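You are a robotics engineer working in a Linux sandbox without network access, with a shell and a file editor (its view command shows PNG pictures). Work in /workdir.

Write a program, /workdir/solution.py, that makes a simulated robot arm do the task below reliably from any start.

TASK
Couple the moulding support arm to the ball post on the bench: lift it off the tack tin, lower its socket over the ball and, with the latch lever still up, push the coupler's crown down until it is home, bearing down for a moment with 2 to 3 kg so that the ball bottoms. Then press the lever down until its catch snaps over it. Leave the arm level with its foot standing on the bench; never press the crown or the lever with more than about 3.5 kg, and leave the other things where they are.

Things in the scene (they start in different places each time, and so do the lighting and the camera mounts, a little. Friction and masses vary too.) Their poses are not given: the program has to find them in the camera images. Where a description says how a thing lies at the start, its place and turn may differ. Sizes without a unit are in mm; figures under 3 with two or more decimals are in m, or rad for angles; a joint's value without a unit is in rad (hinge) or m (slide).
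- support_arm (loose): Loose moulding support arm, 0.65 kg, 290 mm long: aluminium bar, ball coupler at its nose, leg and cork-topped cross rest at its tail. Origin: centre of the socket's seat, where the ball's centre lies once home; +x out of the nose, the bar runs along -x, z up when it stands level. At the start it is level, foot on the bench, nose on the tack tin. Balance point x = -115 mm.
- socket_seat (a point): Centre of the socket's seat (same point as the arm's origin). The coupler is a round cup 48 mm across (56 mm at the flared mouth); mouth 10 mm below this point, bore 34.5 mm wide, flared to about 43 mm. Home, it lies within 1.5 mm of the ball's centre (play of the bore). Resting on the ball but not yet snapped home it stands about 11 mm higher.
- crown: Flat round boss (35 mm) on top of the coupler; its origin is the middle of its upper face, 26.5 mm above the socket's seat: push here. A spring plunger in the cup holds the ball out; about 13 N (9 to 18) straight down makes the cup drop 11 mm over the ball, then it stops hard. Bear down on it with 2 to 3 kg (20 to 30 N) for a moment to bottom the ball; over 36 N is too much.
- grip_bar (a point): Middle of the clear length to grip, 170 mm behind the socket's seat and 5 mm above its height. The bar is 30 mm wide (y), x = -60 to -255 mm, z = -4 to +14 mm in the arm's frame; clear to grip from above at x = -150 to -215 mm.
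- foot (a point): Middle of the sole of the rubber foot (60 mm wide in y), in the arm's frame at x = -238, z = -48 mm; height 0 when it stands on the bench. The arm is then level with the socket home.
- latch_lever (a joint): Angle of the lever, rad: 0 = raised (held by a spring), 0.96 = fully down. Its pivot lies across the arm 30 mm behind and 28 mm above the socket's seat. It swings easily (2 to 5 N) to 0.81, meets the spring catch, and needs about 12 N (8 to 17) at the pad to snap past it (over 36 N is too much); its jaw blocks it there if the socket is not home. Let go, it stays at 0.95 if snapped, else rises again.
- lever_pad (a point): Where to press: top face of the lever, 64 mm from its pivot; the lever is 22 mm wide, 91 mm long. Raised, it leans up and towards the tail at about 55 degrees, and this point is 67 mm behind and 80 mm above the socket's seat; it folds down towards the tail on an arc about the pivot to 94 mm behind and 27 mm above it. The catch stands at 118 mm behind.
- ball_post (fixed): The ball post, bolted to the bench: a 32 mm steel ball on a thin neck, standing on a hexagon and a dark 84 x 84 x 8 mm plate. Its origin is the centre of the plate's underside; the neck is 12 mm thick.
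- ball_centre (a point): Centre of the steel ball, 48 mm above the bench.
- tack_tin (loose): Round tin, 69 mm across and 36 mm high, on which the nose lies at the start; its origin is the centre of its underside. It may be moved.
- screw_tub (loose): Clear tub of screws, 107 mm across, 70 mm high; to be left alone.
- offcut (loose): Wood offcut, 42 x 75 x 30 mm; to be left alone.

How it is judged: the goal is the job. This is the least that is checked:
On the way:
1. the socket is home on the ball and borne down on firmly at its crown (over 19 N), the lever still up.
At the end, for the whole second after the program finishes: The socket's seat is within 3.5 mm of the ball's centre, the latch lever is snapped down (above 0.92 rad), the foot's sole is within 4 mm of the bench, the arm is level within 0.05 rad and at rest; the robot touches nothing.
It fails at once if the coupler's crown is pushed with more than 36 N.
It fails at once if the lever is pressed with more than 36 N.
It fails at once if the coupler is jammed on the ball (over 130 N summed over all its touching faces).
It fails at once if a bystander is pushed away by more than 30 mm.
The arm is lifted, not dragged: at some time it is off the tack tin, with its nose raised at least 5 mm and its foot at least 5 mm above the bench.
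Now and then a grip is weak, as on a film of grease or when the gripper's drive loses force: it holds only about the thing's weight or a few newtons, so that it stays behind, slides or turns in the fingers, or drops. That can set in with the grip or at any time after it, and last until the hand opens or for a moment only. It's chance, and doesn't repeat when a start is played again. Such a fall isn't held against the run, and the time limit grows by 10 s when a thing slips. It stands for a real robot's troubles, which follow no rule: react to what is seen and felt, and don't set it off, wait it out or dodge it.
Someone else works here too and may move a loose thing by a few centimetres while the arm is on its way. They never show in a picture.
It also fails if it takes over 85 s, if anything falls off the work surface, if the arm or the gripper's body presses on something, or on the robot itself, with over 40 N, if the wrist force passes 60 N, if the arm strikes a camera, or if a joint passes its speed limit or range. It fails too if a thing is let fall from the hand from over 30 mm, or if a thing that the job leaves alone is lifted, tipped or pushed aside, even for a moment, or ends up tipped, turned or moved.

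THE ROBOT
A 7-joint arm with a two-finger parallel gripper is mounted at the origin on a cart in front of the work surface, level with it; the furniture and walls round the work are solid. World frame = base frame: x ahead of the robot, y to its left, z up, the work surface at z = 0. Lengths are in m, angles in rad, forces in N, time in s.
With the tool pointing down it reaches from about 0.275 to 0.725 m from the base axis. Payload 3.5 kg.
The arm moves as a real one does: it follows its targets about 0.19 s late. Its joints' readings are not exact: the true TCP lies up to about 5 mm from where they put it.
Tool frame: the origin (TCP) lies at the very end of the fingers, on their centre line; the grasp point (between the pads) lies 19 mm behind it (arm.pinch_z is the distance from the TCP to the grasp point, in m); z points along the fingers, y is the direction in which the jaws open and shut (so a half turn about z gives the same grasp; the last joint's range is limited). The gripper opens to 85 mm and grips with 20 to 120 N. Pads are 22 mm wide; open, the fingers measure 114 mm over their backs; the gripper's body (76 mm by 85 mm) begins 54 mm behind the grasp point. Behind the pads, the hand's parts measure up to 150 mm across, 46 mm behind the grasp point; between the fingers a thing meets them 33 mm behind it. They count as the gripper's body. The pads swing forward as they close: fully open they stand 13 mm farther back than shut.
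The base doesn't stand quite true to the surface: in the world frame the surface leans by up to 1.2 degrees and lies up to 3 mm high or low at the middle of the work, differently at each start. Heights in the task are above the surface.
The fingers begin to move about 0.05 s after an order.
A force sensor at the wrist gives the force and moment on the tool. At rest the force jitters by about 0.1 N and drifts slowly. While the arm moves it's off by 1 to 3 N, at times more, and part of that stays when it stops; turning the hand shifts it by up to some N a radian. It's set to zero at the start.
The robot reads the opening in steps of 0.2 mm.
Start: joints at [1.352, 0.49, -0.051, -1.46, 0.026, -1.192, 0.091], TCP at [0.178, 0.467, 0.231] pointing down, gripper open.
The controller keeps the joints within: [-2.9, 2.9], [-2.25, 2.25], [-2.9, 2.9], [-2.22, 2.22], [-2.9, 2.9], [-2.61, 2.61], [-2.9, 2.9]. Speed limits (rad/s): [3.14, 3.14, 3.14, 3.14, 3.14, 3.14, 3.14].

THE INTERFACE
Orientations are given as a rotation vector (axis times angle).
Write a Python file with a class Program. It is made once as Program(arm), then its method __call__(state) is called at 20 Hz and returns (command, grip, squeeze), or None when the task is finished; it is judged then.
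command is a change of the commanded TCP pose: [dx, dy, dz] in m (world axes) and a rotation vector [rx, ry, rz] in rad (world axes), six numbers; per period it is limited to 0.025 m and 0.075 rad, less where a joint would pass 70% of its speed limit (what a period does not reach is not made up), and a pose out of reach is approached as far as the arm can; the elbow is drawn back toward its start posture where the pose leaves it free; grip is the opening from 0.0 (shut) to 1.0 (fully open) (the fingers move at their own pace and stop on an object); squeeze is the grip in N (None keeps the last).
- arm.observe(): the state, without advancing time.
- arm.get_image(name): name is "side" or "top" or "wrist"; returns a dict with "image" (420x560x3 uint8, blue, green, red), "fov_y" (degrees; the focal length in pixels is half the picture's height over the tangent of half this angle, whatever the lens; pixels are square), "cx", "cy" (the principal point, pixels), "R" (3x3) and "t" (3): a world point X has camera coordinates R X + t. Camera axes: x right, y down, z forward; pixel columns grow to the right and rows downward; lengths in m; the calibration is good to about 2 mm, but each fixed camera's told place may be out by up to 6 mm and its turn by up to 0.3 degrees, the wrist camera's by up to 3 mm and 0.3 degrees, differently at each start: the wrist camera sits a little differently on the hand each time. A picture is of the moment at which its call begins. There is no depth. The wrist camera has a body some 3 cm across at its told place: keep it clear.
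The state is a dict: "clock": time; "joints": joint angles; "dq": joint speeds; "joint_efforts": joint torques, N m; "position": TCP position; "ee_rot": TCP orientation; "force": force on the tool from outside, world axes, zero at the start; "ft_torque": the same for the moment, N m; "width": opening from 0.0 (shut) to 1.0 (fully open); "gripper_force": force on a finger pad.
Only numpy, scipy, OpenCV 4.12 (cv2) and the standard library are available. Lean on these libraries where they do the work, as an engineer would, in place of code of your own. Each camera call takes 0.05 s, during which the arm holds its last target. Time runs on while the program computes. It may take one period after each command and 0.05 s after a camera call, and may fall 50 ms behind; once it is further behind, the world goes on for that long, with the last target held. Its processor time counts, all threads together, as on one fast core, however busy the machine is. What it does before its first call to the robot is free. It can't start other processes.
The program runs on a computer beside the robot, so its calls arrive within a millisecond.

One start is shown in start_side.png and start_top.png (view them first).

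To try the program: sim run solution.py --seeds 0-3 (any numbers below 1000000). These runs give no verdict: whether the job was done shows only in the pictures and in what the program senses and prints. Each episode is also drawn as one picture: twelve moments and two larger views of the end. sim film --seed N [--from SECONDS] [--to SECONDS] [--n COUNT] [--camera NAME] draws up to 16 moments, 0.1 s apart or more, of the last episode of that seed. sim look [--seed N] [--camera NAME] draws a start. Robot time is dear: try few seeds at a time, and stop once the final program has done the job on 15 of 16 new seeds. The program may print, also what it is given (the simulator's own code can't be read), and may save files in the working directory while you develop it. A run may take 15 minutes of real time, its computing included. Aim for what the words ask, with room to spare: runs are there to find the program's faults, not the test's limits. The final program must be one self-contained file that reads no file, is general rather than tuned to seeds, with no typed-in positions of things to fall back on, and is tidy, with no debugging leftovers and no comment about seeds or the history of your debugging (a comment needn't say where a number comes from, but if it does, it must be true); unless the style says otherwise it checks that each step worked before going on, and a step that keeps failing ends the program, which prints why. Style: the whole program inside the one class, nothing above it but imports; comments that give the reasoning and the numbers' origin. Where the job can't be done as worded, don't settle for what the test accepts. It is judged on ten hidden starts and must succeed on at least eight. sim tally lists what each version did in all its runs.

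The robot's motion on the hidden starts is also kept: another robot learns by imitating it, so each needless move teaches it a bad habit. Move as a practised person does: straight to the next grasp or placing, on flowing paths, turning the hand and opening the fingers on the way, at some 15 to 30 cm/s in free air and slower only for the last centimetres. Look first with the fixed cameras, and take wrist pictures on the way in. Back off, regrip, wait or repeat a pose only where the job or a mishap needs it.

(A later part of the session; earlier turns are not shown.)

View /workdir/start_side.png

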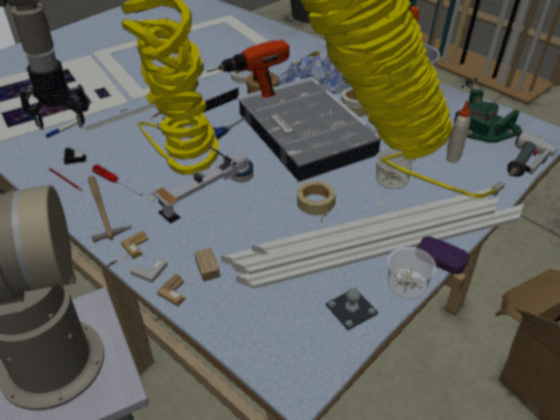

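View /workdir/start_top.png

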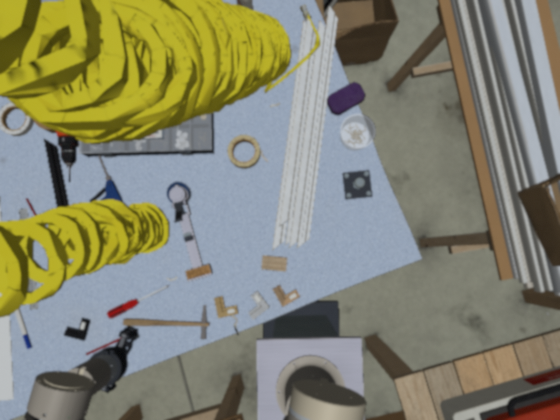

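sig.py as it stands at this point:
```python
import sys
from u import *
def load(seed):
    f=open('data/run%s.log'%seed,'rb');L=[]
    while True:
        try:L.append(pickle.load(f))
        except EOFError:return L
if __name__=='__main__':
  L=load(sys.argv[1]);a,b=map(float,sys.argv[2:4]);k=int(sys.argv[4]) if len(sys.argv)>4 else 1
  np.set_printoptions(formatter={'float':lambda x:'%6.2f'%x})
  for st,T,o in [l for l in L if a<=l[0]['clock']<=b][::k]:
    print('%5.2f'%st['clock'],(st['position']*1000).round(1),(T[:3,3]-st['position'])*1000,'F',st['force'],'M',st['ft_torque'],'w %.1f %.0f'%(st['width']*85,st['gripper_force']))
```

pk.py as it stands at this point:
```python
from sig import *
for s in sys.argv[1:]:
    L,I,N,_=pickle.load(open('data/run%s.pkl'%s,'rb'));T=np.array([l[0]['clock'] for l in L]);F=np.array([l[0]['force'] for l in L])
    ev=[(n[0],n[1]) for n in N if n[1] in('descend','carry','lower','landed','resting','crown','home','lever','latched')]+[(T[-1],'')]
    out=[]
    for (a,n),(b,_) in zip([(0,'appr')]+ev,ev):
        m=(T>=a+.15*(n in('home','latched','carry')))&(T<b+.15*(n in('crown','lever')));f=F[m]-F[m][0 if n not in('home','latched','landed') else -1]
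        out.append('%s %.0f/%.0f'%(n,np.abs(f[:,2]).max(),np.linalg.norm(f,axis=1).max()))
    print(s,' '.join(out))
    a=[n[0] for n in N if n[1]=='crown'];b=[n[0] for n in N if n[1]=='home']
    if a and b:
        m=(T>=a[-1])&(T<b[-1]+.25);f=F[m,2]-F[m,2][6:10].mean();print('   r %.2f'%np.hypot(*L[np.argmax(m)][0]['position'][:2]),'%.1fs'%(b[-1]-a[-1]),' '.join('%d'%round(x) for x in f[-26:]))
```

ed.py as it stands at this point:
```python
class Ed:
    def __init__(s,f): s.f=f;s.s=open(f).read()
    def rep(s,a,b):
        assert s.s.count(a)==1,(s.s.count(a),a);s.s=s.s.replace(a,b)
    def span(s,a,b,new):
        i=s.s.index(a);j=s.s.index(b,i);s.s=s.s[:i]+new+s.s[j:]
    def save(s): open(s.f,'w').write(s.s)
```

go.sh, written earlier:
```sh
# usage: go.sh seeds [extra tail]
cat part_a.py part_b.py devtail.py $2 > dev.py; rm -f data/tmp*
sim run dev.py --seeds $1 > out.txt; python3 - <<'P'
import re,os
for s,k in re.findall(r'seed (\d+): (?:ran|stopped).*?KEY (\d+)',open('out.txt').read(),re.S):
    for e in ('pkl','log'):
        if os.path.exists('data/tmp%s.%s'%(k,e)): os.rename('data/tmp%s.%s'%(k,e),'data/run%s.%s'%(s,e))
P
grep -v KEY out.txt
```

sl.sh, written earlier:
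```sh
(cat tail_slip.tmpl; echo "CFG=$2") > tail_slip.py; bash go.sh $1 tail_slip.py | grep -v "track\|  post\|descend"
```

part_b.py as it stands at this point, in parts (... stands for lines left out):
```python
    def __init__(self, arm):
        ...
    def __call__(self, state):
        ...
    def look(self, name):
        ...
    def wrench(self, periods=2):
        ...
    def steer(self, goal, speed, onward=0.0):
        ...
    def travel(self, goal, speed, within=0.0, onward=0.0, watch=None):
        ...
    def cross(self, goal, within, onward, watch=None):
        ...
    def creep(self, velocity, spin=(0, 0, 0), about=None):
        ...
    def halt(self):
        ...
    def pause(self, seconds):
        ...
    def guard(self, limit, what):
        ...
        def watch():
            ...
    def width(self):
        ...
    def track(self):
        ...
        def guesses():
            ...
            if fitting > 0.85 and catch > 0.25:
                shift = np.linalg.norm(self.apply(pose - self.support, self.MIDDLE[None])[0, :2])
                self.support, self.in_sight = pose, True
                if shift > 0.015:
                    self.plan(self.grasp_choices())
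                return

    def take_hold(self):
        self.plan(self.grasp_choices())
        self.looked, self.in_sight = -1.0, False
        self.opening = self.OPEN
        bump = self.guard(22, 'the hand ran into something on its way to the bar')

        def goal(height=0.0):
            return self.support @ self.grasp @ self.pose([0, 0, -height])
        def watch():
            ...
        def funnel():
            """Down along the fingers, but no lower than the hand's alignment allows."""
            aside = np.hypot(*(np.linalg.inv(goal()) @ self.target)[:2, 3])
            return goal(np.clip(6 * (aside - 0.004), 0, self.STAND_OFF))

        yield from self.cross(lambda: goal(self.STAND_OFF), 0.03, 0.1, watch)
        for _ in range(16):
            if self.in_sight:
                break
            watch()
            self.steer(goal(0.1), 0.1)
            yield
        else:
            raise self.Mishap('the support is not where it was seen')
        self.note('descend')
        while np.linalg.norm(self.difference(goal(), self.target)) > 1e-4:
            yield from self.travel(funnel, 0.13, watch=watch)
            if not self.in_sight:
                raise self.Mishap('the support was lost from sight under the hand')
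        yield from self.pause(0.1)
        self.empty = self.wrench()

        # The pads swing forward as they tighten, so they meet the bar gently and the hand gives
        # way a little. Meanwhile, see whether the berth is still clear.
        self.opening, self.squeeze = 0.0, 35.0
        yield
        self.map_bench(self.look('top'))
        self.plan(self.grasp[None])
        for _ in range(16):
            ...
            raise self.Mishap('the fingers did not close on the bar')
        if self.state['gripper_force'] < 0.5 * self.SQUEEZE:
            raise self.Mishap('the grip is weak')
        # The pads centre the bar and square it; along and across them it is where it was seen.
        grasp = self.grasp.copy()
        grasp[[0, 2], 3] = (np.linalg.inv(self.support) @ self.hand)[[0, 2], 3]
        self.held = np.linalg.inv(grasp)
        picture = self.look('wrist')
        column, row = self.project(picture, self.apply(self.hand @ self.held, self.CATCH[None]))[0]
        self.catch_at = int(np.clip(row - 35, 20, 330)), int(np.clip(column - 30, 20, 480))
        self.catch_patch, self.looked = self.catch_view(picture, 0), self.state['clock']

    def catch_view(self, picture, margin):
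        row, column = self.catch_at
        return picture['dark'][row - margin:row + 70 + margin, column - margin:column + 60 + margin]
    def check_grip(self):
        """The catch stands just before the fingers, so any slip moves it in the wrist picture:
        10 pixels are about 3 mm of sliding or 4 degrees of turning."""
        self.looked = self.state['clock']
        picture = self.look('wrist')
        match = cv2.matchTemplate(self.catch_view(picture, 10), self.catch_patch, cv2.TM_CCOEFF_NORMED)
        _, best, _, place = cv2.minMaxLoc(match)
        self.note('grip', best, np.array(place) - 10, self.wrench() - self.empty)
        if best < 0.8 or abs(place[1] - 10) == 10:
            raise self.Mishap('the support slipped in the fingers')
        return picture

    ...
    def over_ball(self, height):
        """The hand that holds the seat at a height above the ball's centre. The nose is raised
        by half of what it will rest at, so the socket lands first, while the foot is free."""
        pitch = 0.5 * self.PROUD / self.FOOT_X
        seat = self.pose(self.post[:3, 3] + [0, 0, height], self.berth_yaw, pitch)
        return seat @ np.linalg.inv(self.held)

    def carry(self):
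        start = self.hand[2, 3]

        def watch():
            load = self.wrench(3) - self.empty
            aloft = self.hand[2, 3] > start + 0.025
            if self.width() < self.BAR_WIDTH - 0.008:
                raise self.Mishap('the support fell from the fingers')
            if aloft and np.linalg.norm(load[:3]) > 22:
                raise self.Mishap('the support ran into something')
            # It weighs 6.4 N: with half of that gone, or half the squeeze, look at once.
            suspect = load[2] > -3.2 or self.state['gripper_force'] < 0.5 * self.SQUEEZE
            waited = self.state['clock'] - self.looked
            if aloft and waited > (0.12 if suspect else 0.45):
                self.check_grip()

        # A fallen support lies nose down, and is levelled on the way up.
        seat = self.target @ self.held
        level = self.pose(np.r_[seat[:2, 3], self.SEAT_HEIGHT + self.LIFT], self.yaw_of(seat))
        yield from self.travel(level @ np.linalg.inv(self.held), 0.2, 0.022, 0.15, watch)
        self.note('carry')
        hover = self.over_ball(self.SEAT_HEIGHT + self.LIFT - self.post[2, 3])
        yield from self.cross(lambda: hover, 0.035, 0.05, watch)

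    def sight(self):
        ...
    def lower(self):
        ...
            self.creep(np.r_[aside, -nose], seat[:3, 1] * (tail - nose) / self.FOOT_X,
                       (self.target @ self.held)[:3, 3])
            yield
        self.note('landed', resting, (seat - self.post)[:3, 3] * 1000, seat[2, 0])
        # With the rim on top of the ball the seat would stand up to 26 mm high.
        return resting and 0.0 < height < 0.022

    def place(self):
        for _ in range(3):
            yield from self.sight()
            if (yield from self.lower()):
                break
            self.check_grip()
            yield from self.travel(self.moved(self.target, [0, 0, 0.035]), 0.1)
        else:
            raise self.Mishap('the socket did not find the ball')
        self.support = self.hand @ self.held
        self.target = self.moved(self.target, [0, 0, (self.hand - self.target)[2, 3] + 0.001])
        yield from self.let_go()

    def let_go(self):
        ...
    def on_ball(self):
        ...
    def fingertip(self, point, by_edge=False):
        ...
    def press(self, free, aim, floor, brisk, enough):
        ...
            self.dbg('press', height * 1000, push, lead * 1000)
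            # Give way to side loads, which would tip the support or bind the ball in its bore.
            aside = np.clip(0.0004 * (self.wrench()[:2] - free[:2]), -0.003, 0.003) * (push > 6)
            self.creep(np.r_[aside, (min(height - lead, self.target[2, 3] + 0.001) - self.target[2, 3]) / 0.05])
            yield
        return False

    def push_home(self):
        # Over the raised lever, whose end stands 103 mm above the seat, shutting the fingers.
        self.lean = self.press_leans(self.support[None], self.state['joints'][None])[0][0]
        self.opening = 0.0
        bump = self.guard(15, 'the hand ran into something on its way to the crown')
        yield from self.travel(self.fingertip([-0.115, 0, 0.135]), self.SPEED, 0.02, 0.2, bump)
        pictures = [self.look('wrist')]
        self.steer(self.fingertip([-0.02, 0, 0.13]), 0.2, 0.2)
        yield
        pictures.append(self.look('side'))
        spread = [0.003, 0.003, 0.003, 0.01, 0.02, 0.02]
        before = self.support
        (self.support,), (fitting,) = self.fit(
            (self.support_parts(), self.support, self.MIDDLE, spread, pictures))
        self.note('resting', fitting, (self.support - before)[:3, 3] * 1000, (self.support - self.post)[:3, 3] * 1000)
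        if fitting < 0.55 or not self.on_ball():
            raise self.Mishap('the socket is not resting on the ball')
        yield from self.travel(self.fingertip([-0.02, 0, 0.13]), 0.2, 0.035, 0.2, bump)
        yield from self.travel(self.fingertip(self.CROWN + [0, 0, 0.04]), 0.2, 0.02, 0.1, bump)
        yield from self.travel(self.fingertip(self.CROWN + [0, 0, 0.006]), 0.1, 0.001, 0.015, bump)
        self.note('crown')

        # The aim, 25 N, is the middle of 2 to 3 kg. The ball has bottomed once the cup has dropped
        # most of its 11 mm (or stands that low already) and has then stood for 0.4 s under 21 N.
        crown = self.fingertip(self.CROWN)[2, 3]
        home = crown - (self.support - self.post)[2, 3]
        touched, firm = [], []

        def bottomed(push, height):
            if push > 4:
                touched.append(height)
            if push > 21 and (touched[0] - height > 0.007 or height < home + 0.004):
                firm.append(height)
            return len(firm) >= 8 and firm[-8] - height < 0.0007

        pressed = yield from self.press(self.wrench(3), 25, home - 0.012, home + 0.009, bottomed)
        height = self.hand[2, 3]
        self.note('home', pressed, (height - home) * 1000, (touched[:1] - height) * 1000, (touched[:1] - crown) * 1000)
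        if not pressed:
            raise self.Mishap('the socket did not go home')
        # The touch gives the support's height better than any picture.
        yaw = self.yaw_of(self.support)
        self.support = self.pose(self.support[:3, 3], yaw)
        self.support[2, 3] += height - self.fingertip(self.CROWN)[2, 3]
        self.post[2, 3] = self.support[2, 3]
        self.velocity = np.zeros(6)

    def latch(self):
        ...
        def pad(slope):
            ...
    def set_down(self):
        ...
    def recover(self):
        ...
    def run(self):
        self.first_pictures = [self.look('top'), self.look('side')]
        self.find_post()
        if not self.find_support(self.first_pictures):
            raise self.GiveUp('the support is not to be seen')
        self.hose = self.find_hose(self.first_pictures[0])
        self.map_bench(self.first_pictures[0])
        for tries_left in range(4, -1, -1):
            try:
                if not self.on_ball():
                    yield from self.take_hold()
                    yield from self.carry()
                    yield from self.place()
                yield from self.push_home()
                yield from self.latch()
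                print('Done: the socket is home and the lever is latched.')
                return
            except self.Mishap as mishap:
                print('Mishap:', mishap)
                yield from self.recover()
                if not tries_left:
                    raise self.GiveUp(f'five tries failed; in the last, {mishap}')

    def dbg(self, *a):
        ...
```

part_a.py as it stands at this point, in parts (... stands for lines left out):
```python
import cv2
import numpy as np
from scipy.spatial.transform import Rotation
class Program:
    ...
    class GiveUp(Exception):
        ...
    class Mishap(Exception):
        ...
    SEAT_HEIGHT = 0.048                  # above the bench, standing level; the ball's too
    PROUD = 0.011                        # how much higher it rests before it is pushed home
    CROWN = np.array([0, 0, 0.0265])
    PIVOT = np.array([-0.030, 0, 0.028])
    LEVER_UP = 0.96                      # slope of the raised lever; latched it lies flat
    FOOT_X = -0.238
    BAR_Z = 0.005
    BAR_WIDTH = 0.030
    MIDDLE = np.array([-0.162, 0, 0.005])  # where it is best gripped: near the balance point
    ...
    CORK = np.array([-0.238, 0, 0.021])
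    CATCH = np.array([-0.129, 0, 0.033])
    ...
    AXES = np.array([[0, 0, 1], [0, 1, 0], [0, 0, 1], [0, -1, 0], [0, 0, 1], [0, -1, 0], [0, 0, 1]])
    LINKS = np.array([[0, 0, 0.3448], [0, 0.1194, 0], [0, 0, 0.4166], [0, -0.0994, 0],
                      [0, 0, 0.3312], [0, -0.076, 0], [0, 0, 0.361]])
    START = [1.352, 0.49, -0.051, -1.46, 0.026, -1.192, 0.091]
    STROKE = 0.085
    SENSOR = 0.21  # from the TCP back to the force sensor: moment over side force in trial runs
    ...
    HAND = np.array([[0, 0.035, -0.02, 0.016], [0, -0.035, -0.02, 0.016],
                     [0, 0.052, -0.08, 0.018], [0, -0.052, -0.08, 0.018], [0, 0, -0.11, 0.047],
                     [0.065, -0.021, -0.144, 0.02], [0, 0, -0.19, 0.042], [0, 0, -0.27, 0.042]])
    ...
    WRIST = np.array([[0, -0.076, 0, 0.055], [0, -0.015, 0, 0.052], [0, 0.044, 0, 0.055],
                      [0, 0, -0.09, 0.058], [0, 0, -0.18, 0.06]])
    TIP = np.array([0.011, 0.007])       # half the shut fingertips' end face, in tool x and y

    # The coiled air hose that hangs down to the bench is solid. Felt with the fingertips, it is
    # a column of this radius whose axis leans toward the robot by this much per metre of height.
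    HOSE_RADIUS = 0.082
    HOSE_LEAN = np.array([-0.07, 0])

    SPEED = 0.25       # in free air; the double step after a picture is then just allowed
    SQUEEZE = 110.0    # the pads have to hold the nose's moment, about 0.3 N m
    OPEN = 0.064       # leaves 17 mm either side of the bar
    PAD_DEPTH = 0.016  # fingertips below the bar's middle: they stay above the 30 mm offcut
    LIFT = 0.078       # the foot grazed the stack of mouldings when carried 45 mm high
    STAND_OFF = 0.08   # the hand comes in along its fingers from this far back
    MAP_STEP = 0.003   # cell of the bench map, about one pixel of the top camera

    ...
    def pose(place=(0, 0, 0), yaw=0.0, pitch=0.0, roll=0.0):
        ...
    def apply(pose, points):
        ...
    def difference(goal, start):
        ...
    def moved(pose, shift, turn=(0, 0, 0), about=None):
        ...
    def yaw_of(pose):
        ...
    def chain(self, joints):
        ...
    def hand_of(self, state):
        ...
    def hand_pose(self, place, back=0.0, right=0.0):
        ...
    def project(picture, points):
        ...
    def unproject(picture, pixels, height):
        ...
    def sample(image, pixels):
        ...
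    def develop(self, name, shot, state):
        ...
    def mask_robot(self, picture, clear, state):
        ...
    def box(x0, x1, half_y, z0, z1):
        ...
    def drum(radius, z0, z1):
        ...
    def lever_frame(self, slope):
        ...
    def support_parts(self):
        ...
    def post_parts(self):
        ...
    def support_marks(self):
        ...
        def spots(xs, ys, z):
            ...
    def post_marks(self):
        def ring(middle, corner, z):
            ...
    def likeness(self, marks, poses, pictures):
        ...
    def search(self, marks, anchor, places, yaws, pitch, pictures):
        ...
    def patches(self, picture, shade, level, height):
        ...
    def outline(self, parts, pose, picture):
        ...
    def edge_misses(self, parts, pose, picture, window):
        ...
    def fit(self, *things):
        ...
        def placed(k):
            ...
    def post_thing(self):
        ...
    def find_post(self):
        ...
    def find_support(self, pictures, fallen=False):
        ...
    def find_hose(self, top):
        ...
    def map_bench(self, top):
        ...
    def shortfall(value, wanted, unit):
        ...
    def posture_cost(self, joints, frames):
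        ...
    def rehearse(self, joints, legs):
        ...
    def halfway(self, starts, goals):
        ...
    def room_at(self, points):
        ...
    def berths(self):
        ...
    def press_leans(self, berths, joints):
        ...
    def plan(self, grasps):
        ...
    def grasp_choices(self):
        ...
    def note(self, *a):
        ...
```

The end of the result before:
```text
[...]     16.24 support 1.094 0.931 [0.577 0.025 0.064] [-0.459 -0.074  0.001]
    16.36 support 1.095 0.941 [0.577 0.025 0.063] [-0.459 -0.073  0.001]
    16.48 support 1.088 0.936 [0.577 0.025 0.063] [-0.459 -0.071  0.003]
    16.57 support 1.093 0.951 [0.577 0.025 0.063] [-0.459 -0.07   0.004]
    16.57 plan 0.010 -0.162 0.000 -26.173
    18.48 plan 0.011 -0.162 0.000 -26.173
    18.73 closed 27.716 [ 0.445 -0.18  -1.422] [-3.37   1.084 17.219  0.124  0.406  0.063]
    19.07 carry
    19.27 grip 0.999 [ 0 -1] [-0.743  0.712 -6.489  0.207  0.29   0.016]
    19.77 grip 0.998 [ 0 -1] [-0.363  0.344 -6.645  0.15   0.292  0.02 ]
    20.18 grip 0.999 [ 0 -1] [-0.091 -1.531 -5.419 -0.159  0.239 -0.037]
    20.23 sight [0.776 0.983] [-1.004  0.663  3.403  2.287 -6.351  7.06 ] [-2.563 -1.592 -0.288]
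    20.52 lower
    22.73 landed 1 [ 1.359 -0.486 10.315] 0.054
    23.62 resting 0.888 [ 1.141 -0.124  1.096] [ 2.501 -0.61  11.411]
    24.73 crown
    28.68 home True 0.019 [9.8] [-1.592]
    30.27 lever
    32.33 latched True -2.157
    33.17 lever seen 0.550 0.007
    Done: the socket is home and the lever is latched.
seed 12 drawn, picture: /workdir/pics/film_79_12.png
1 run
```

```bash
cd /workdir && python3 sig.py 12 13.3 14.6; python3 sig.py 12 4.3 5.4 2; sim film --seed 12 --from 4.2 --to 15 --n 16 --camera side; sim tally | tail -3
```

```text
13.32 [437.30  92.10  44.40] [ -0.16  -0.20  -1.39] F [  1.36   2.24  -0.05] M [ -0.07   0.10   0.02] w 43.5 0
13.38 [437.40  92.20  44.10] [ -0.25  -0.28  -1.15] F [  1.08   2.07   0.02] M [ -0.08   0.10   0.01] w 35.9 0
13.43 [437.20  91.90  44.00] [ -0.05   0.04   0.43] F [ -3.29   2.52  15.60] M [  0.17   0.68   0.19] w 29.2 37
13.47 [437.50  92.00  44.40] [ -0.48  -0.05   8.81] F [ -1.76   2.80  15.25] M [  0.10   0.42   0.12] w 27.7 110
13.57 [437.50  92.00  44.30] [ -0.60  -0.01  15.40] F [ -3.05   2.20  21.06] M [ -0.11   0.71   0.09] w 27.7 111
13.62 [437.30  92.00  44.50] [ -0.52   0.07  23.94] F [  6.45   1.90  -1.25] M [ -0.03  -0.85   0.10] w 27.7 108
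13.68 [434.40  91.60  45.50] [  2.30   0.57  32.61] F [  0.48   1.13  -6.64] M [ -0.06   0.14   0.08] w 27.7 107
13.72 [432.30  91.30  49.40] [  4.20   0.90  38.43] F [ -0.56   0.65  -5.53] M [ -0.09   0.29  -0.02] w 27.7 104
13.78 [432.60  91.30  55.50] [  3.81   0.94  41.99] F [  1.34   0.94  -5.51] M [ -0.19   0.11  -0.03] w 28.3 70
13.82 [433.10  91.50  62.90] [  3.12  -0.96  43.01] F [  1.02   1.00  -5.11] M [ -0.16   0.12  -0.05] w 28.3 62
13.88 [433.50  91.70  71.20] [  3.01   2.29  17.85] F [  1.34   1.25  -2.30] M [ -0.14   0.12  -0.04] w 28.3 48
13.97 [435.30  91.60  88.50] [  1.20   2.38   0.51] F [  2.13   2.20   0.85] M [ -0.11   0.07   0.02] w 17.2 0
14.03 [437.20  91.70  93.90] [ -0.63   2.36  -4.84] F [  2.36   1.66   2.89] M [ -0.15   0.03   0.03] w 9.2 0
14.07 [437.80  92.40  94.00] [ -1.27   1.66  -4.92] F [  3.05   1.60   1.54] M [ -0.11  -0.02   0.03] w 1.4 0
14.12 [436.40  93.00  91.90] [  0.13   1.01  -2.81] F [  1.50   2.45  -0.16] M [ -0.10   0.08   0.02] w 0.0 0
14.18 [435.70  93.60  90.50] [  0.85   0.44  -1.48] F [  1.09   1.83   0.46] M [ -0.07   0.02   0.03] w 0.0 0
14.22 [434.90  93.70  89.30] [  1.56   0.31   8.78] F [  1.91   1.94  -0.29] M [ -0.08   0.07   0.03] w 0.0 0
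14.28 [434.70  93.60  88.70] [  1.68   0.49  16.10] F [  1.28   1.91  -0.04] M [ -0.10   0.06   0.02] w 0.0 0
14.32 [434.50  93.40  89.10] [  1.75   0.76  24.68] F [  1.22   1.89  -0.28] M [ -0.11   0.03   0.02] w 0.0 0
14.38 [433.90  93.30  90.90] [  2.35   0.88  32.91] F [  0.84   1.99  -0.98] M [ -0.09   0.06   0.03] w 0.0 0
14.43 [433.80  93.50  95.20] [  2.32   0.78  38.60] F [  1.00   1.69  -1.47] M [ -0.10   0.06   0.03] w 0.0 0
14.47 [434.40  93.90 101.70] [  1.63   0.43  42.09] F [  1.44   2.57   0.04] M [ -0.10   0.04   0.03] w 0.0 0
14.53 [434.90  94.30 109.70] [ -0.24  -0.22  43.34] F [  1.37   3.11  -0.47] M [ -0.10   0.03   0.04] w 0.0 0
14.57 [435.30  94.40 118.40] [ -3.10  -0.80  42.98] F [  1.50   2.86  -0.41] M [ -0.11   0.03   0.03] w 0.0 0
 4.30 [444.10 213.80 124.00] [ -3.20 -50.50   0.92] F [  2.19   4.57  -5.78] M [  0.27   0.38   0.06] w 27.7 109
 4.40 [441.90 192.60 126.20] [ -2.66 -66.24  -7.61] F [  0.59   2.27  -7.57] M [  0.13   0.65   0.00] w 27.7 109
 4.55 [440.40 160.60 123.70] [ -2.76 -71.54  -7.67] F [  0.62   3.16  -5.48] M [  0.13   0.38   0.04] w 29.7 5
 4.70 [439.10 125.20 119.10] [ -0.96 -23.67  -2.87] F [ -4.17   3.30  -3.96] M [ -0.05   1.05  -0.01] w 29.9 4
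 4.85 [437.40  90.40 117.60] [  0.81  11.18  -1.43] F [  2.06  -6.37  -5.40] M [ -1.00   0.20   0.09] w 29.9 6
 4.95 [436.90  94.80 117.00] [  1.31   6.72  -0.75] F [  0.73   4.72  -3.76] M [  0.23   0.36   0.10] w 29.9 4
 5.05 [437.40  98.60 117.10] [  0.75  -4.99  -0.86] F [  1.35   2.70  -4.65] M [  0.02   0.23  -0.00] w 29.9 2
 5.15 [437.50 100.00 116.80] [  0.63  -8.47  -3.80] F [ -0.21   2.31  -4.80] M [ -0.11   0.49  -0.12] w 29.9 5
 5.25 [439.40  97.60 116.10] [ -1.28  -6.05  -2.86] F [  1.43   2.75  -2.39] M [  0.05   0.21   0.01] w 29.9 1
 5.35 [438.30  94.00 114.30] [ -0.11  -2.40  -3.80] F [  0.77   2.47  -5.77] M [  0.13   0.26   0.20] w 29.9 6
picture: /workdir/pics/part_2_12.png
version 17, dev.py: 1 runs, on seeds 11; peak wrist force 24 N, highest fall 39 mm, largest shift of a thing to be left alone 18 mm
version 18, dev.py: 1 runs, on seeds 12; peak wrist force 26 N, highest fall 0 mm, largest shift of a thing to be left alone 0 mm
The program as it stands hasn't run.
```

View /workdir/pics/part_2_12.png

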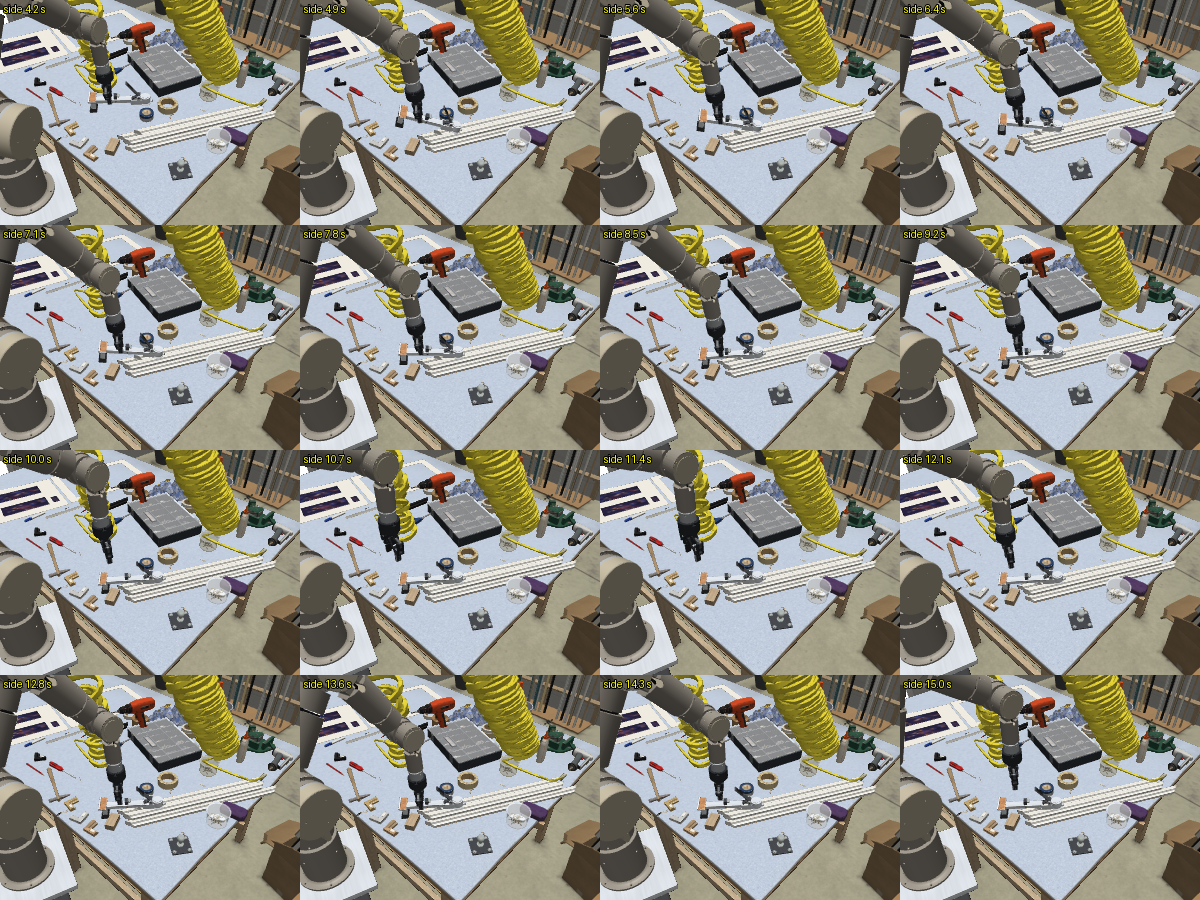

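```bash
cd /workdir && bash sl.sh 3 "('carry',1.15,0.35,29.85)"; python3 pk.py 3; sim tally | tail -2 | head -1
```

```bash
cd /workdir && cat > tail_shove.py <<'E'
_B3=Program
class Program(_B3):
    def __call__(s,st):
        if getattr(s,'grasp',None) is not None and not getattr(s,'shoved',0):
            if np.linalg.norm((s.support@s.grasp-s.hand)[:3,3])<0.10:
                s.shoved=1
                s.support=s.moved(s.support,[0.02,-0.028,0],[0,0,0.2],s.apply(s.support,s.MIDDLE[None])[0]); s.note('shove')
        return _B3.__call__(s,st)
E
bash go.sh 19 tail_shove.py; python3 pk.py 19
```

```text
seed 3: ran (24.19 s, 0.29 s of it while the program computed)
  peaks (forces smoothed over 0.04 s; joint_speed as a share of its limit): {'wrist_N': 45.07, 'joint_speed': 0.46}
  printed:
    0.10 post 0.440 0.983
    0.15 support 1.126 0.934 [0.6   0.307 0.043] [-0.021 -0.012  0.001]
    0.15 plan 9.504 -0.162 9.000 -24.726
    2.85 plan 7.203 -0.162 9.000 -24.726
    3.10 closed 27.897 [ 0.34  -0.693 -1.454] [-8.936  2.118 25.981  0.267  0.776  0.012]
    3.50 carry
    3.65 grip 0.997 [ 0 -1] [-1.132  1.141 -6.185  0.07   0.559  0.027]
    4.15 grip 0.997 [ 0 -1] [-0.279 -0.042 -5.539  0.115  0.52   0.022]
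    4.60 grip 0.998 [ 0 -1] [-0.723  0.721 -6.281  0.157  0.528  0.001]
    4.80 grip 0.995 [ 0 -1] [-0.21   1.697 -5.315  0.363  0.369  0.092]
    4.95 grip 0.411 [-10 -10] [-1.328  0.63  -0.224  0.039  0.005 -0.001]
    Mishap: the support slipped in the fingers
    6.85 support 0.881 0.493 [ 0.523 -0.057  0.021] [-0.614  0.119  0.155]
    6.93 support 0.882 0.515 [ 0.523 -0.056  0.02 ] [-0.612  0.123  0.162]
    6.99 support 1.214 0.862 [ 0.525 -0.053  0.017] [-0.638  0.134  0.461]
    7.04 support 1.211 0.870 [ 0.525 -0.053  0.017] [-0.638  0.134  0.461]
    7.04 plan 3.103 -0.162 0.000 -24.865
    9.14 plan 3.098 -0.162 0.000 -24.865
    9.39 closed 27.716 [ 2.113 -0.334 -2.409] [-7.552 -9.832 39.88   1.298  0.054  0.049]
    9.99 grip 0.995 [ 0 -2] [-0.332 -1.17  -6.616 -0.134  0.332  0.   ]
    10.14 carry
    10.49 grip 0.983 [ 0 -2] [-0.939  1.141 -6.414  0.693  0.073  0.02 ]
    10.89 grip 0.983 [ 0 -2] [ 0.07  -1.349 -6.849  0.392  0.065 -0.026]
    10.94 sight [0.914 0.983] [ 0.087  1.464  2.841 -0.047 -9.545 11.609] [-1.344 -0.98   0.673]
    11.24 lower
    13.59 landed 1 [ 1.154 -1.185  9.555] 0.051
    14.49 resting 0.914 [ 0.19  -0.432 -0.299] [ 1.344 -1.617  9.256]
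    15.59 crown
    18.44 home True -1.266 [9.585] [-0.937]
    20.04 lever
    22.04 latched True -2.215
    22.89 lever seen 0.550 0.132
    Done: the socket is home and the lever is latched.
seed 3 drawn, picture: /workdir/pics/film_80_3.png
1 run
3 appr 2/4 descend 26/28 carry 8/8 descend 46/47 carry 2/5 lower 6/6 landed 9/9 resting 1/2 crown 26/26 home 10/11 lever 14/14 latched 12/12
   r 0.55 2.9s 6 7 5 2 6 4 3 4 3 7 11 16 18 20 21 23 24 26 25 23 23 24 26 24 12 0
version 19, dev.py: 1 runs, on seeds 3; peak wrist force 45 N, highest fall 18 mm, largest shift of a thing to be left alone 49 mm
```

```text
seed 19: ran (19.2 s, 0.05 s of it while the program computed)
  peaks (forces smoothed over 0.04 s; joint_speed as a share of its limit): {'wrist_N': 26.58, 'joint_speed': 0.36}
  printed:
    0.10 post 0.439 1.000
    0.15 support 1.468 0.966 [0.574 0.276 0.044] [-0.257 -0.007  0.005]
    0.15 plan 5.892 -0.162 6.000 -26.313
    1.85 track 0.135 0.550 0.950 [ 0.538 -8.017  3.034] -0.262
    2.00 descend
    2.15 track 0.098 0.550 0.796 [-0.581 -0.181 -1.24 ] -0.264
    2.15 track 0.098 0.550 0.796 [-0.706 -0.148 -1.251] -0.264
    2.15 track 0.098 0.550 0.765 [-0.597 -0.538 -1.444] -0.271
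    2.15 track 0.098 0.550 0.735 [-0.642  0.356 -0.749] -0.255
    2.20 shove
    2.45 track 0.083 0.001 0.053 [ -0.701 -11.509  -5.807] -0.009
    2.45 track 0.083 0.550 0.978 [-21.989  29.133  -0.262] -0.269
    2.45 plan 5.615 -0.172 3.000 -26.313
    2.75 track 0.069 0.550 1.000 [-0.444  0.744  2.695] -0.260
    3.05 track 0.053 0.550 1.000 [ 0.196 -0.03  -1.314] -0.257
    3.50 plan 5.377 -0.172 3.000 -26.313
    3.75 closed 28.078 [ 0.537 -0.267 -1.037] [-4.416  1.613 30.902  0.052  0.55  -0.117]
    4.15 carry
    4.25 grip 0.965 [-3 -7] [-0.382  0.879 -5.449  0.14   0.314  0.024]
    4.60 grip 0.966 [-3 -7] [ 0.596  2.155 -3.053  0.289  0.213  0.052]
    5.05 grip 0.967 [-3 -7] [-1.078 -0.969 -6.725  0.168  0.394  0.001]
    5.50 grip 0.966 [-3 -7] [ 0.042 -0.526 -5.031  0.195  0.384  0.011]
    5.85 grip 0.966 [-3 -7] [-0.528 -2.151 -4.497 -0.058  0.379 -0.082]
    5.90 sight [0.88 1.  ] [ -1.186   0.516  12.596   3.205 -62.42   10.704] [-3.745 -6.848  4.08 ]
    6.25 lower
    8.15 landed 1 [1.428 0.017 9.724] 0.036
    9.10 resting 0.816 [1.884 0.005 4.153] [ 3.312  0.022 13.877]
    10.20 crown
    13.55 home True 2.619 [10.035] [-1.223]
    15.15 lever
    17.05 latched True -1.203
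    17.90 lever seen 0.550 0.066
    Done: the socket is home and the lever is latched.
seed 19 drawn, picture: /workdir/pics/film_81_19.png
1 run
19 appr 2/3 descend 32/33 carry 3/5 lower 5/6 landed 21/22 resting 2/3 crown 27/27 home 5/6 lever 12/12 latched 11/11
   r 0.54 3.4s 8 5 4 6 9 13 15 17 18 20 19 21 22 24 26 23 20 20 22 25 27 24 21 16 4 -2
```

```bash
cd /workdir && python3 sig.py 19 3.3 4.4; python3 sig.py 19 7.9 8.6;  python3 sig.py 19 10.2 13.7 2
```

```text
 3.30 [406.60 312.80  51.10] [ -0.00   0.84 -15.65] F [  0.28  -0.69  -0.82] M [  0.01   0.06   0.01] w 63.9 0
 3.35 [406.00 312.80  45.50] [  0.59   0.89 -10.02] F [  1.25  -0.41  -1.07] M [  0.00   0.07   0.01] w 63.9 0
 3.40 [405.60 312.80  41.40] [  1.01   0.88  -5.90] F [  1.13  -1.77  -0.72] M [ -0.00   0.07   0.01] w 63.9 0
 3.45 [405.50 313.10  38.90] [  1.12   0.60  -3.45] F [  0.70  -1.31  -0.09] M [ -0.00   0.06   0.02] w 63.9 0
 3.55 [406.10 313.70  37.10] [  0.52  -0.04  -1.68] F [  0.90  -1.29   0.09] M [  0.00   0.06   0.01] w 50.9 0
 3.60 [406.40 313.90  36.90] [  0.17  -0.19  -1.40] F [  1.29  -1.30   0.34] M [ -0.00   0.05   0.01] w 43.5 0
 3.65 [406.50 313.90  36.50] [  0.10  -0.21  -0.99] F [  0.98  -1.17   0.01] M [ -0.00   0.05   0.01] w 35.9 0
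 3.70 [406.20 312.70  36.20] [  0.40   0.97   0.77] F [ -8.00   0.35  33.67] M [  0.71   1.32   0.41] w 29.3 36
 3.75 [407.10 313.80  36.50] [ -0.54  -0.14   9.42] F [ -3.23   0.52  30.00] M [  0.05   0.62  -0.11] w 28.1 113
 3.85 [407.10 313.80  36.60] [ -0.54  -0.15  16.11] F [ -1.73  -1.60  13.94] M [ -0.21   0.45  -0.14] w 28.1 111
 3.90 [407.00 313.80  36.70] [ -0.42  -0.19  25.02] F [  3.07  -0.03  -4.41] M [  0.22  -0.25   0.11] w 27.9 109
 3.95 [405.30 313.00  38.10] [  1.25   0.65  33.55] F [  0.88  -0.81  -6.85] M [  0.09   0.12   0.05] w 27.9 109
 4.00 [403.70 311.90  42.30] [  2.79   1.72  39.39] F [ -0.19  -0.81  -5.84] M [  0.10   0.18   0.05] w 27.9 109
 4.05 [403.20 311.30  48.60] [  3.29   2.37  43.10] F [ -0.25  -2.01  -7.14] M [ -0.07   0.25   0.01] w 27.9 109
 4.10 [403.40 311.80  56.50] [  3.05   1.79  45.18] F [  0.71  -1.94  -8.80] M [  0.23   0.82   0.01] w 27.9 109
 4.15 [403.80 312.70  65.30] [  2.48  -0.80  45.01] F [  1.15  -0.68  -5.83] M [  0.09   0.25   0.01] w 27.9 109
 4.20 [404.10 313.20  74.50] [  1.35 -11.69  47.27] F [  0.47   0.26  -6.86] M [  0.19   0.52   0.06] w 27.9 109
 4.30 [404.70 313.30  92.60] [  0.20 -18.53  33.34] F [  0.32  -0.74  -4.77] M [  0.11   0.40   0.01] w 27.9 109
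 4.35 [404.60 312.80  99.80] [ -0.46 -26.36  28.74] F [  1.69   1.01  -5.44] M [  0.38   0.30   0.10] w 27.9 109
 4.40 [403.70 309.90 106.50] [ -0.30 -33.25  22.95] F [ -1.42  -0.33  -6.22] M [  0.19   0.69  -0.00] w 27.9 109
 7.90 [375.40 -39.40  40.20] [  0.71   0.38  -2.56] F [  3.29  -2.73  -3.06] M [ -0.17  -0.54   0.11] w 27.9 109
 7.95 [375.50 -39.30  39.60] [  0.89   0.14  -2.46] F [  3.02  -3.00  -2.55] M [ -0.29  -0.56  -0.00] w 27.9 109
 8.00 [375.50 -39.10  39.00] [  1.07  -0.14  -2.34] F [  2.96  -3.52  -2.35] M [ -0.39  -0.58  -0.07] w 27.9 109
 8.05 [375.70 -38.90  38.40] [  1.20  -0.51  -2.19] F [  2.73  -3.92  -1.93] M [ -0.55  -0.58  -0.19] w 27.9 109
 8.10 [375.80 -38.70  37.70] [  1.32  -0.86  -2.00] F [  2.36  -4.23  -1.32] M [ -0.61  -0.51  -0.31] w 27.9 109
 8.15 [375.90 -38.80  37.30] [  1.25  -0.79   1.00] F [ -0.92  -1.51   9.96] M [ -0.07  -0.23  -0.25] w 27.9 111
 8.20 [375.90 -38.90  37.10] [  1.19  -0.69   1.19] F [ -3.89   0.96  21.68] M [  0.48   0.07  -0.19] w 27.9 113
 8.25 [375.60 -38.80  36.40] [  1.54  -0.76   1.87] F [  0.84  -1.56  -0.19] M [  0.06   0.12   0.02] w 33.9 0
 8.30 [375.40 -38.80  36.50] [  1.72  -0.84  10.76] F [  0.17  -1.52   0.58] M [  0.06   0.15   0.01] w 41.1 0
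 8.35 [375.70 -38.90  37.00] [  1.37  -0.72  17.06] F [  0.88  -1.29   0.56] M [  0.07   0.09   0.02] w 48.5 0
 8.40 [375.10 -39.40  37.40] [  2.01  -0.17  25.63] F [  1.18  -1.47  -0.87] M [  0.04   0.10   0.02] w 51.8 0
 8.45 [373.40 -39.70  39.80] [  3.68   0.06  34.53] F [  0.76  -1.35  -0.65] M [  0.05   0.16  -0.01] w 52.0 0
 8.50 [372.80 -39.80  44.50] [  4.32   0.20  42.32] F [  0.66  -1.56  -1.18] M [  0.06   0.17   0.01] w 52.0 0
 8.55 [373.50 -39.90  51.20] [  5.28  -0.41  47.46] F [  0.91  -1.71  -0.15] M [  0.04   0.12   0.01] w 52.0 0
 8.60 [374.10 -39.80  59.50] [  7.90  -2.06  50.41] F [  0.57  -1.93  -0.80] M [  0.05   0.12   0.01] w 52.0 0
10.20 [527.30 -111.40 105.40] [  1.78  -1.26 -16.47] F [  0.25  -1.65   0.44] M [ -0.01   0.02   0.01] w 0.0 0
10.30 [527.50 -111.90  95.70] [  1.60  -0.76  -4.79] F [  0.14  -2.16  -0.57] M [ -0.00   0.03   0.01] w 0.0 0
10.40 [527.70 -112.30  91.60] [  1.38  -0.41  -3.80] F [  0.70  -1.86  -0.70] M [ -0.00   0.03   0.00] w 0.0 0
10.50 [529.10 -112.80  91.20] [ -0.03   0.10  -3.80] F [  0.82  -1.75   0.33] M [ -0.02   0.02   0.01] w 0.0 0
10.60 [529.20 -112.80  89.60] [ -0.10   0.06  -3.80] F [  0.37  -1.45  -0.07] M [ -0.01   0.03   0.01] w 0.0 0
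10.70 [528.90 -112.70  88.00] [  0.14  -0.02  -3.80] F [  0.37  -1.49  -0.12] M [  0.00   0.04   0.01] w 0.0 0
10.80 [529.00 -112.70  86.40] [  0.11   0.04  -3.80] F [  0.16  -1.36  -0.08] M [ -0.01   0.03   0.01] w 0.0 0
10.90 [528.90 -112.70  84.80] [  0.20   0.04  -3.80] F [  0.56  -1.38  -0.06] M [ -0.00   0.03  -0.00] w 0.0 0
11.00 [528.80 -112.70  83.10] [  0.23   0.05  -3.80] F [  0.45  -1.62   0.08] M [  0.00   0.04   0.01] w 0.0 0
11.10 [528.80 -112.70  81.50] [  0.25   0.05  -3.80] F [  0.48  -1.82   0.27] M [ -0.00   0.03   0.01] w 0.0 0
11.20 [529.00 -112.80  80.40] [  0.06   0.10  -0.71] F [ -1.54   0.44  10.72] M [  0.41   0.40   0.01] w 0.0 5
11.30 [529.20 -112.70  79.90] [ -0.18   0.19  -1.98] F [ -1.75   1.13  13.25] M [  0.51   0.47   0.00] w -0.0 7
11.40 [529.20 -112.80  79.70] [ -0.30   0.33  -2.66] F [ -2.03   1.29  14.01] M [  0.53   0.59   0.00] w 0.0 7
11.50 [529.20 -112.80  79.20] [ -0.39   0.53  -0.30] F [ -2.90   1.66  19.62] M [  0.61   0.67  -0.01] w 0.0 10
11.60 [528.90 -113.10  78.20] [ -0.14   0.86  -2.72] F [ -1.14  -1.06  13.01] M [  0.06   0.34  -0.01] w 0.0 6
11.70 [528.80 -113.20  77.80] [ -0.15   0.98  -1.56] F [ -2.28  -0.23  16.95] M [  0.23   0.57  -0.03] w 0.0 9
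11.80 [528.70 -113.20  76.90] [ -0.10   1.01  -2.46] F [ -0.61  -2.09  11.95] M [ -0.08   0.35  -0.02] w 0.0 6
11.90 [528.70 -113.20  76.50] [ -0.09   1.04  -2.20] F [ -1.21  -1.54  13.25] M [ -0.01   0.42  -0.02] w 0.0 7
12.00 [528.70 -113.20  75.70] [ -0.16   0.97  -2.43] F [ -0.50  -2.53   8.43] M [ -0.23   0.22  -0.01] w 0.0 4
12.10 [528.70 -113.20  75.10] [ -0.18   0.97  -2.42] F [ -0.73  -2.25   9.43] M [ -0.20   0.31  -0.01] w 0.0 5
12.20 [528.70 -113.20  74.70] [ -0.25   0.95  -2.51] F [ -0.43  -2.76   9.51] M [ -0.18   0.25  -0.01] w 0.0 5
12.30 [528.80 -113.20  74.30] [ -0.32   0.96  -2.88] F [ -0.89  -2.28   8.00] M [ -0.11   0.41  -0.01] w 0.0 4
12.40 [528.80 -113.30  73.50] [ -0.32   1.02  -2.70] F [  0.14  -3.11   6.43] M [ -0.36   0.11  -0.00] w 0.0 3
12.50 [528.80 -113.40  72.50] [ -0.36   1.10  -2.59] F [  0.38  -2.86   7.73] M [ -0.27   0.12  -0.01] w 0.0 4
12.60 [528.90 -113.40  71.80] [ -0.42   1.13  -2.52] F [  0.59  -3.59   4.46] M [ -0.43   0.04  -0.00] w 0.0 2
12.70 [528.90 -113.60  71.20] [ -0.44   1.20  -1.81] F [  0.06  -2.98   9.28] M [ -0.28   0.17  -0.01] w 0.0 5
12.80 [528.90 -113.60  71.00] [ -0.52   1.19  -0.62] F [ -1.59  -1.61  15.20] M [  0.00   0.46   0.00] w 0.0 8
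12.90 [529.00 -113.60  70.90] [ -0.61   1.21  -0.96] F [ -2.15  -0.94  18.42] M [  0.15   0.57  -0.00] w 0.0 9
13.00 [529.00 -113.60  70.90] [ -0.71   1.25  -1.58] F [ -2.23  -0.55  19.33] M [  0.23   0.60   0.00] w 0.0 9
13.10 [529.00 -113.60  70.70] [ -0.80   1.28  -0.83] F [ -1.63  -0.25  21.72] M [  0.24   0.44  -0.00] w 0.0 11
13.20 [529.00 -113.60  70.70] [ -0.90   1.35  -0.10] F [ -2.11   0.30  25.99] M [  0.37   0.57   0.01] w 0.0 13
13.30 [529.00 -113.60  70.70] [ -0.93   1.39  -1.69] F [ -0.73  -0.77  20.41] M [  0.13   0.27   0.01] w 0.0 10
13.40 [529.00 -113.60  70.70] [ -0.96   1.43  -0.86] F [ -1.26  -0.60  22.62] M [  0.19   0.36   0.00] w 0.0 11
13.50 [529.00 -113.60  70.60] [ -1.05   1.49  -0.10] F [ -1.92   0.12  27.27] M [  0.35   0.52  -0.00] w 0.0 14
13.60 [529.00 -113.50  70.70] [ -0.66   1.31   6.39] F [ -1.02  -1.15  20.74] M [  0.09   0.29  -0.01] w 0.0 10
13.70 [528.70 -113.50  71.00] [  0.40   0.95  19.92] F [  5.89  -4.66   4.20] M [ -0.54  -0.92   0.00] w -0.0 2
```

```bash
cd /workdir && cat > gr.py <<'E'
import pickle,glob,numpy as np
np.set_printoptions(precision=1,suppress=True,linewidth=200)
for f in sorted(glob.glob('data/run*.pkl')):
    try: L,I,N,_=pickle.load(open(f,'rb'))
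    except Exception as e: continue
    p=[n for n in N if n[1]=='plan'];g=[n for n in N if n[1]=='grip'];s=[n for n in N if n[1]=='sight'];c=[n for n in N if n[1]=='closed']
    if p and g and s: print(f,'%.3f %.0f'%p[-1][3:5],g[-1][3],s[-1][3],c[-1][4][:3])
E
python3 gr.py
```

```text
data/run0.pkl -0.162 9 [ 0 -1] [ -0.5   0.    4.9   1.7 -24.8   0.3] [-6.   6.8 25.1]
data/run1.pkl -0.162 3 [ 0 -1] [ -0.4  -0.3   4.8   4.  -10.    5.3] [-1.7 -2.9 20.9]
data/run10.pkl -0.162 0 [ 0 -1] [ -0.7   0.5   1.9   0.8 -12.5   8.7] [-1.9  0.3 17.9]
data/run12.pkl -0.162 0 [ 0 -1] [-1.   0.7  3.4  2.3 -6.4  7.1] [-3.4  1.1 17.2]
data/run13.pkl -0.162 12 [0 0] [-0.3  1.   3.2  3.6 -8.2  9.2] [-1.5  3.   8.7]
data/run17.pkl -0.162 0 [ 0 -1] [ -2.2   0.6   5.2   3.  -10.    4.2] [-1.3  2.8 17.2]
data/run19.pkl -0.172 3 [-3 -7] [ -1.2   0.5  12.6   3.2 -62.4  10.7] [-4.4  1.6 30.9]
data/run22.pkl -0.172 18 [0 0] [ -1.3  -0.2   3.7   8.1 -20.2   3.6] [-8.3  0.3 20. ]
data/run3.pkl -0.162 0 [ 0 -2] [ 0.1  1.5  2.8 -0.  -9.5 11.6] [-7.6 -9.8 39.9]
Traceback (most recent call last):
  File "/workdir/gr.py", line 7, in <module>
    if p and g and s: print(f,'%.3f %.0f'%p[-1][3:5],g[-1][3],s[-1][3],c[-1][4][:3])
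                              ~~~~~~~~~~~^~~~~~~~~~~
TypeError: not enough arguments for format string
```

```bash
cd /workdir && cat > e10.py <<'E'
from ed import Ed
e=Ed('part_b.py')
e.span("        # The pads swing forward as they tighten","        picture = self.look('wrist')\n        column",'''    def close_on_bar(self):
        """The pads swing forward as they close and would press the support into the bench with
        all their friction. So they meet the bar gently, and tighten as the hand gives way."""
        self.empty = self.wrench()
        self.opening, self.squeeze = 0.0, 20.0
        yield
        # While the fingers travel, see whether the berth is still clear.
        self.map_bench(self.look('top'))
        self.plan(self.grasp[None])
        self.target = self.moved(self.target, [0, 0, 0.003])
        for _ in range(16):
            yield
            if self.width() < self.BAR_WIDTH + 0.001:
                self.squeeze = self.SQUEEZE
            if self.state['gripper_force'] > 0.7 * self.SQUEEZE or self.width() < 0.02:
                break
        self.note('closed', self.width() * 1000, (np.linalg.inv(self.support @ self.grasp) @ self.hand)[:3, 3] * 1000, self.wrench(1) - self.empty)
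        # The pads centre the bar and square it; along and across them it is where it was seen.
        grasp = self.grasp.copy()
        grasp[[0, 2], 3] = (np.linalg.inv(self.support) @ self.hand)[[0, 2], 3]
        self.held = np.linalg.inv(grasp)
        if abs(self.width() - self.BAR_WIDTH) > 0.005:
            raise self.Mishap('the fingers did not close on the bar')
        if self.state['gripper_force'] < 0.5 * self.SQUEEZE:
            raise self.Mishap('the grip is weak')
''')
e.rep('''        yield from self.pause(0.1)
        self.empty = self.wrench()
''','''        yield from self.pause(0.1)
''')
e.rep('''    def take_hold(self):
''','''    def reach_for_bar(self):
        """Bring the open fingers down over the bar in one flowing move, steered by track()."""
''')
e.rep('''                    yield from self.take_hold()
''','''                    yield from self.reach_for_bar()
                    yield from self.close_on_bar()
''')
e.rep('''    def carry(self):
''','''    def carry(self):
        """Lift straight off the tin, then swing over to the post, watching the grip."""
''')
e.rep('''    def place(self):
''','''    def place(self):
        """Set the socket on the ball and the foot on the bench; after a miss, rise and re-aim."""
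''')
e.rep('''    def push_home(self):
''','''    def push_home(self):
        """See that the socket rests on the ball, then press the crown with the shut fingers."""
''')
e.rep('''        before = self.support
''','')
e.rep("(self.support - before)[:3, 3] * 1000, ","")
e.save()
e=Ed('part_a.py')
e.rep("SQUEEZE = 110.0    # the pads have to hold the nose's moment, about 0.3 N m","SQUEEZE = 120.0    # all there is: the pads have to hold the nose's moment, about 0.3 N m")
e.save()
E
python3 e10.py; bash sl.sh 1 "('sight',0.1,99,29.8)"; python3 pk.py 1; sim tally | tail -2 | head -1
```

```text
seed 1: ran (18.04 s, 0.09 s of it while the program computed)
  peaks (forces smoothed over 0.04 s; joint_speed as a share of its limit): {'wrist_N': 24.11, 'joint_speed': 0.3}
  printed:
    0.10 post 0.377 1.000
    0.19 support 1.229 0.959 [0.63  0.285 0.04 ] [0.326 0.009 0.002]
    0.19 plan 5.193 -0.162 3.000 -22.566
    2.99 plan 5.002 -0.162 3.000 -22.566
    3.24 closed 27.534 [ 0.221  0.504 -2.198] [ 1.371 -0.878 -2.821 -0.23  -0.151 -0.157]
    3.64 carry
    3.74 grip 0.997 [ 0 -1] [ 0.01  -0.194 -7.256 -0.11   0.365  0.003]
    4.19 grip 0.997 [ 0 -1] [-0.481  1.112 -4.864 -0.004  0.45   0.032]
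    4.64 grip 0.996 [ 0 -1] [-1.073  0.372 -4.979  0.02   0.461 -0.017]
    5.29 grip 0.994 [ 0 -1] [-3.138  0.87  -5.942 -0.003  0.516 -0.1  ]
    5.34 sight [0.973 1.   ] [-0.408  0.05   3.834  4.611 -5.323  8.119] [-2.354 -6.484  3.897]
    5.59 lower
    6.74 landed 1 [-0.272  1.69  19.519] 0.036
    7.64 resting 0.887 [ 2.766  4.649 18.297]
    8.74 crown
    12.64 home True 4.662 [13.719] [0.084]
    14.24 lever
    15.89 latched True 0.541
    16.74 lever seen 0.456 0.065
    Done: the socket is home and the lever is latched.
seed 1 drawn, picture: /workdir/pics/film_82_1.png
1 run
1 appr 2/5 descend 9/9 carry 2/6 lower 1/6 landed 9/9 resting 2/3 crown 25/25 home 9/9 lever 12/13 latched 11/12
   r 0.54 3.9s 5 6 7 6 4 7 9 13 14 15 17 18 20 21 22 23 24 23 21 20 21 23 25 22 12 1
version 21, dev.py: 1 runs, on seeds 1; peak wrist force 24 N, highest fall 0 mm, largest shift of a thing to be left alone 0 mm
```

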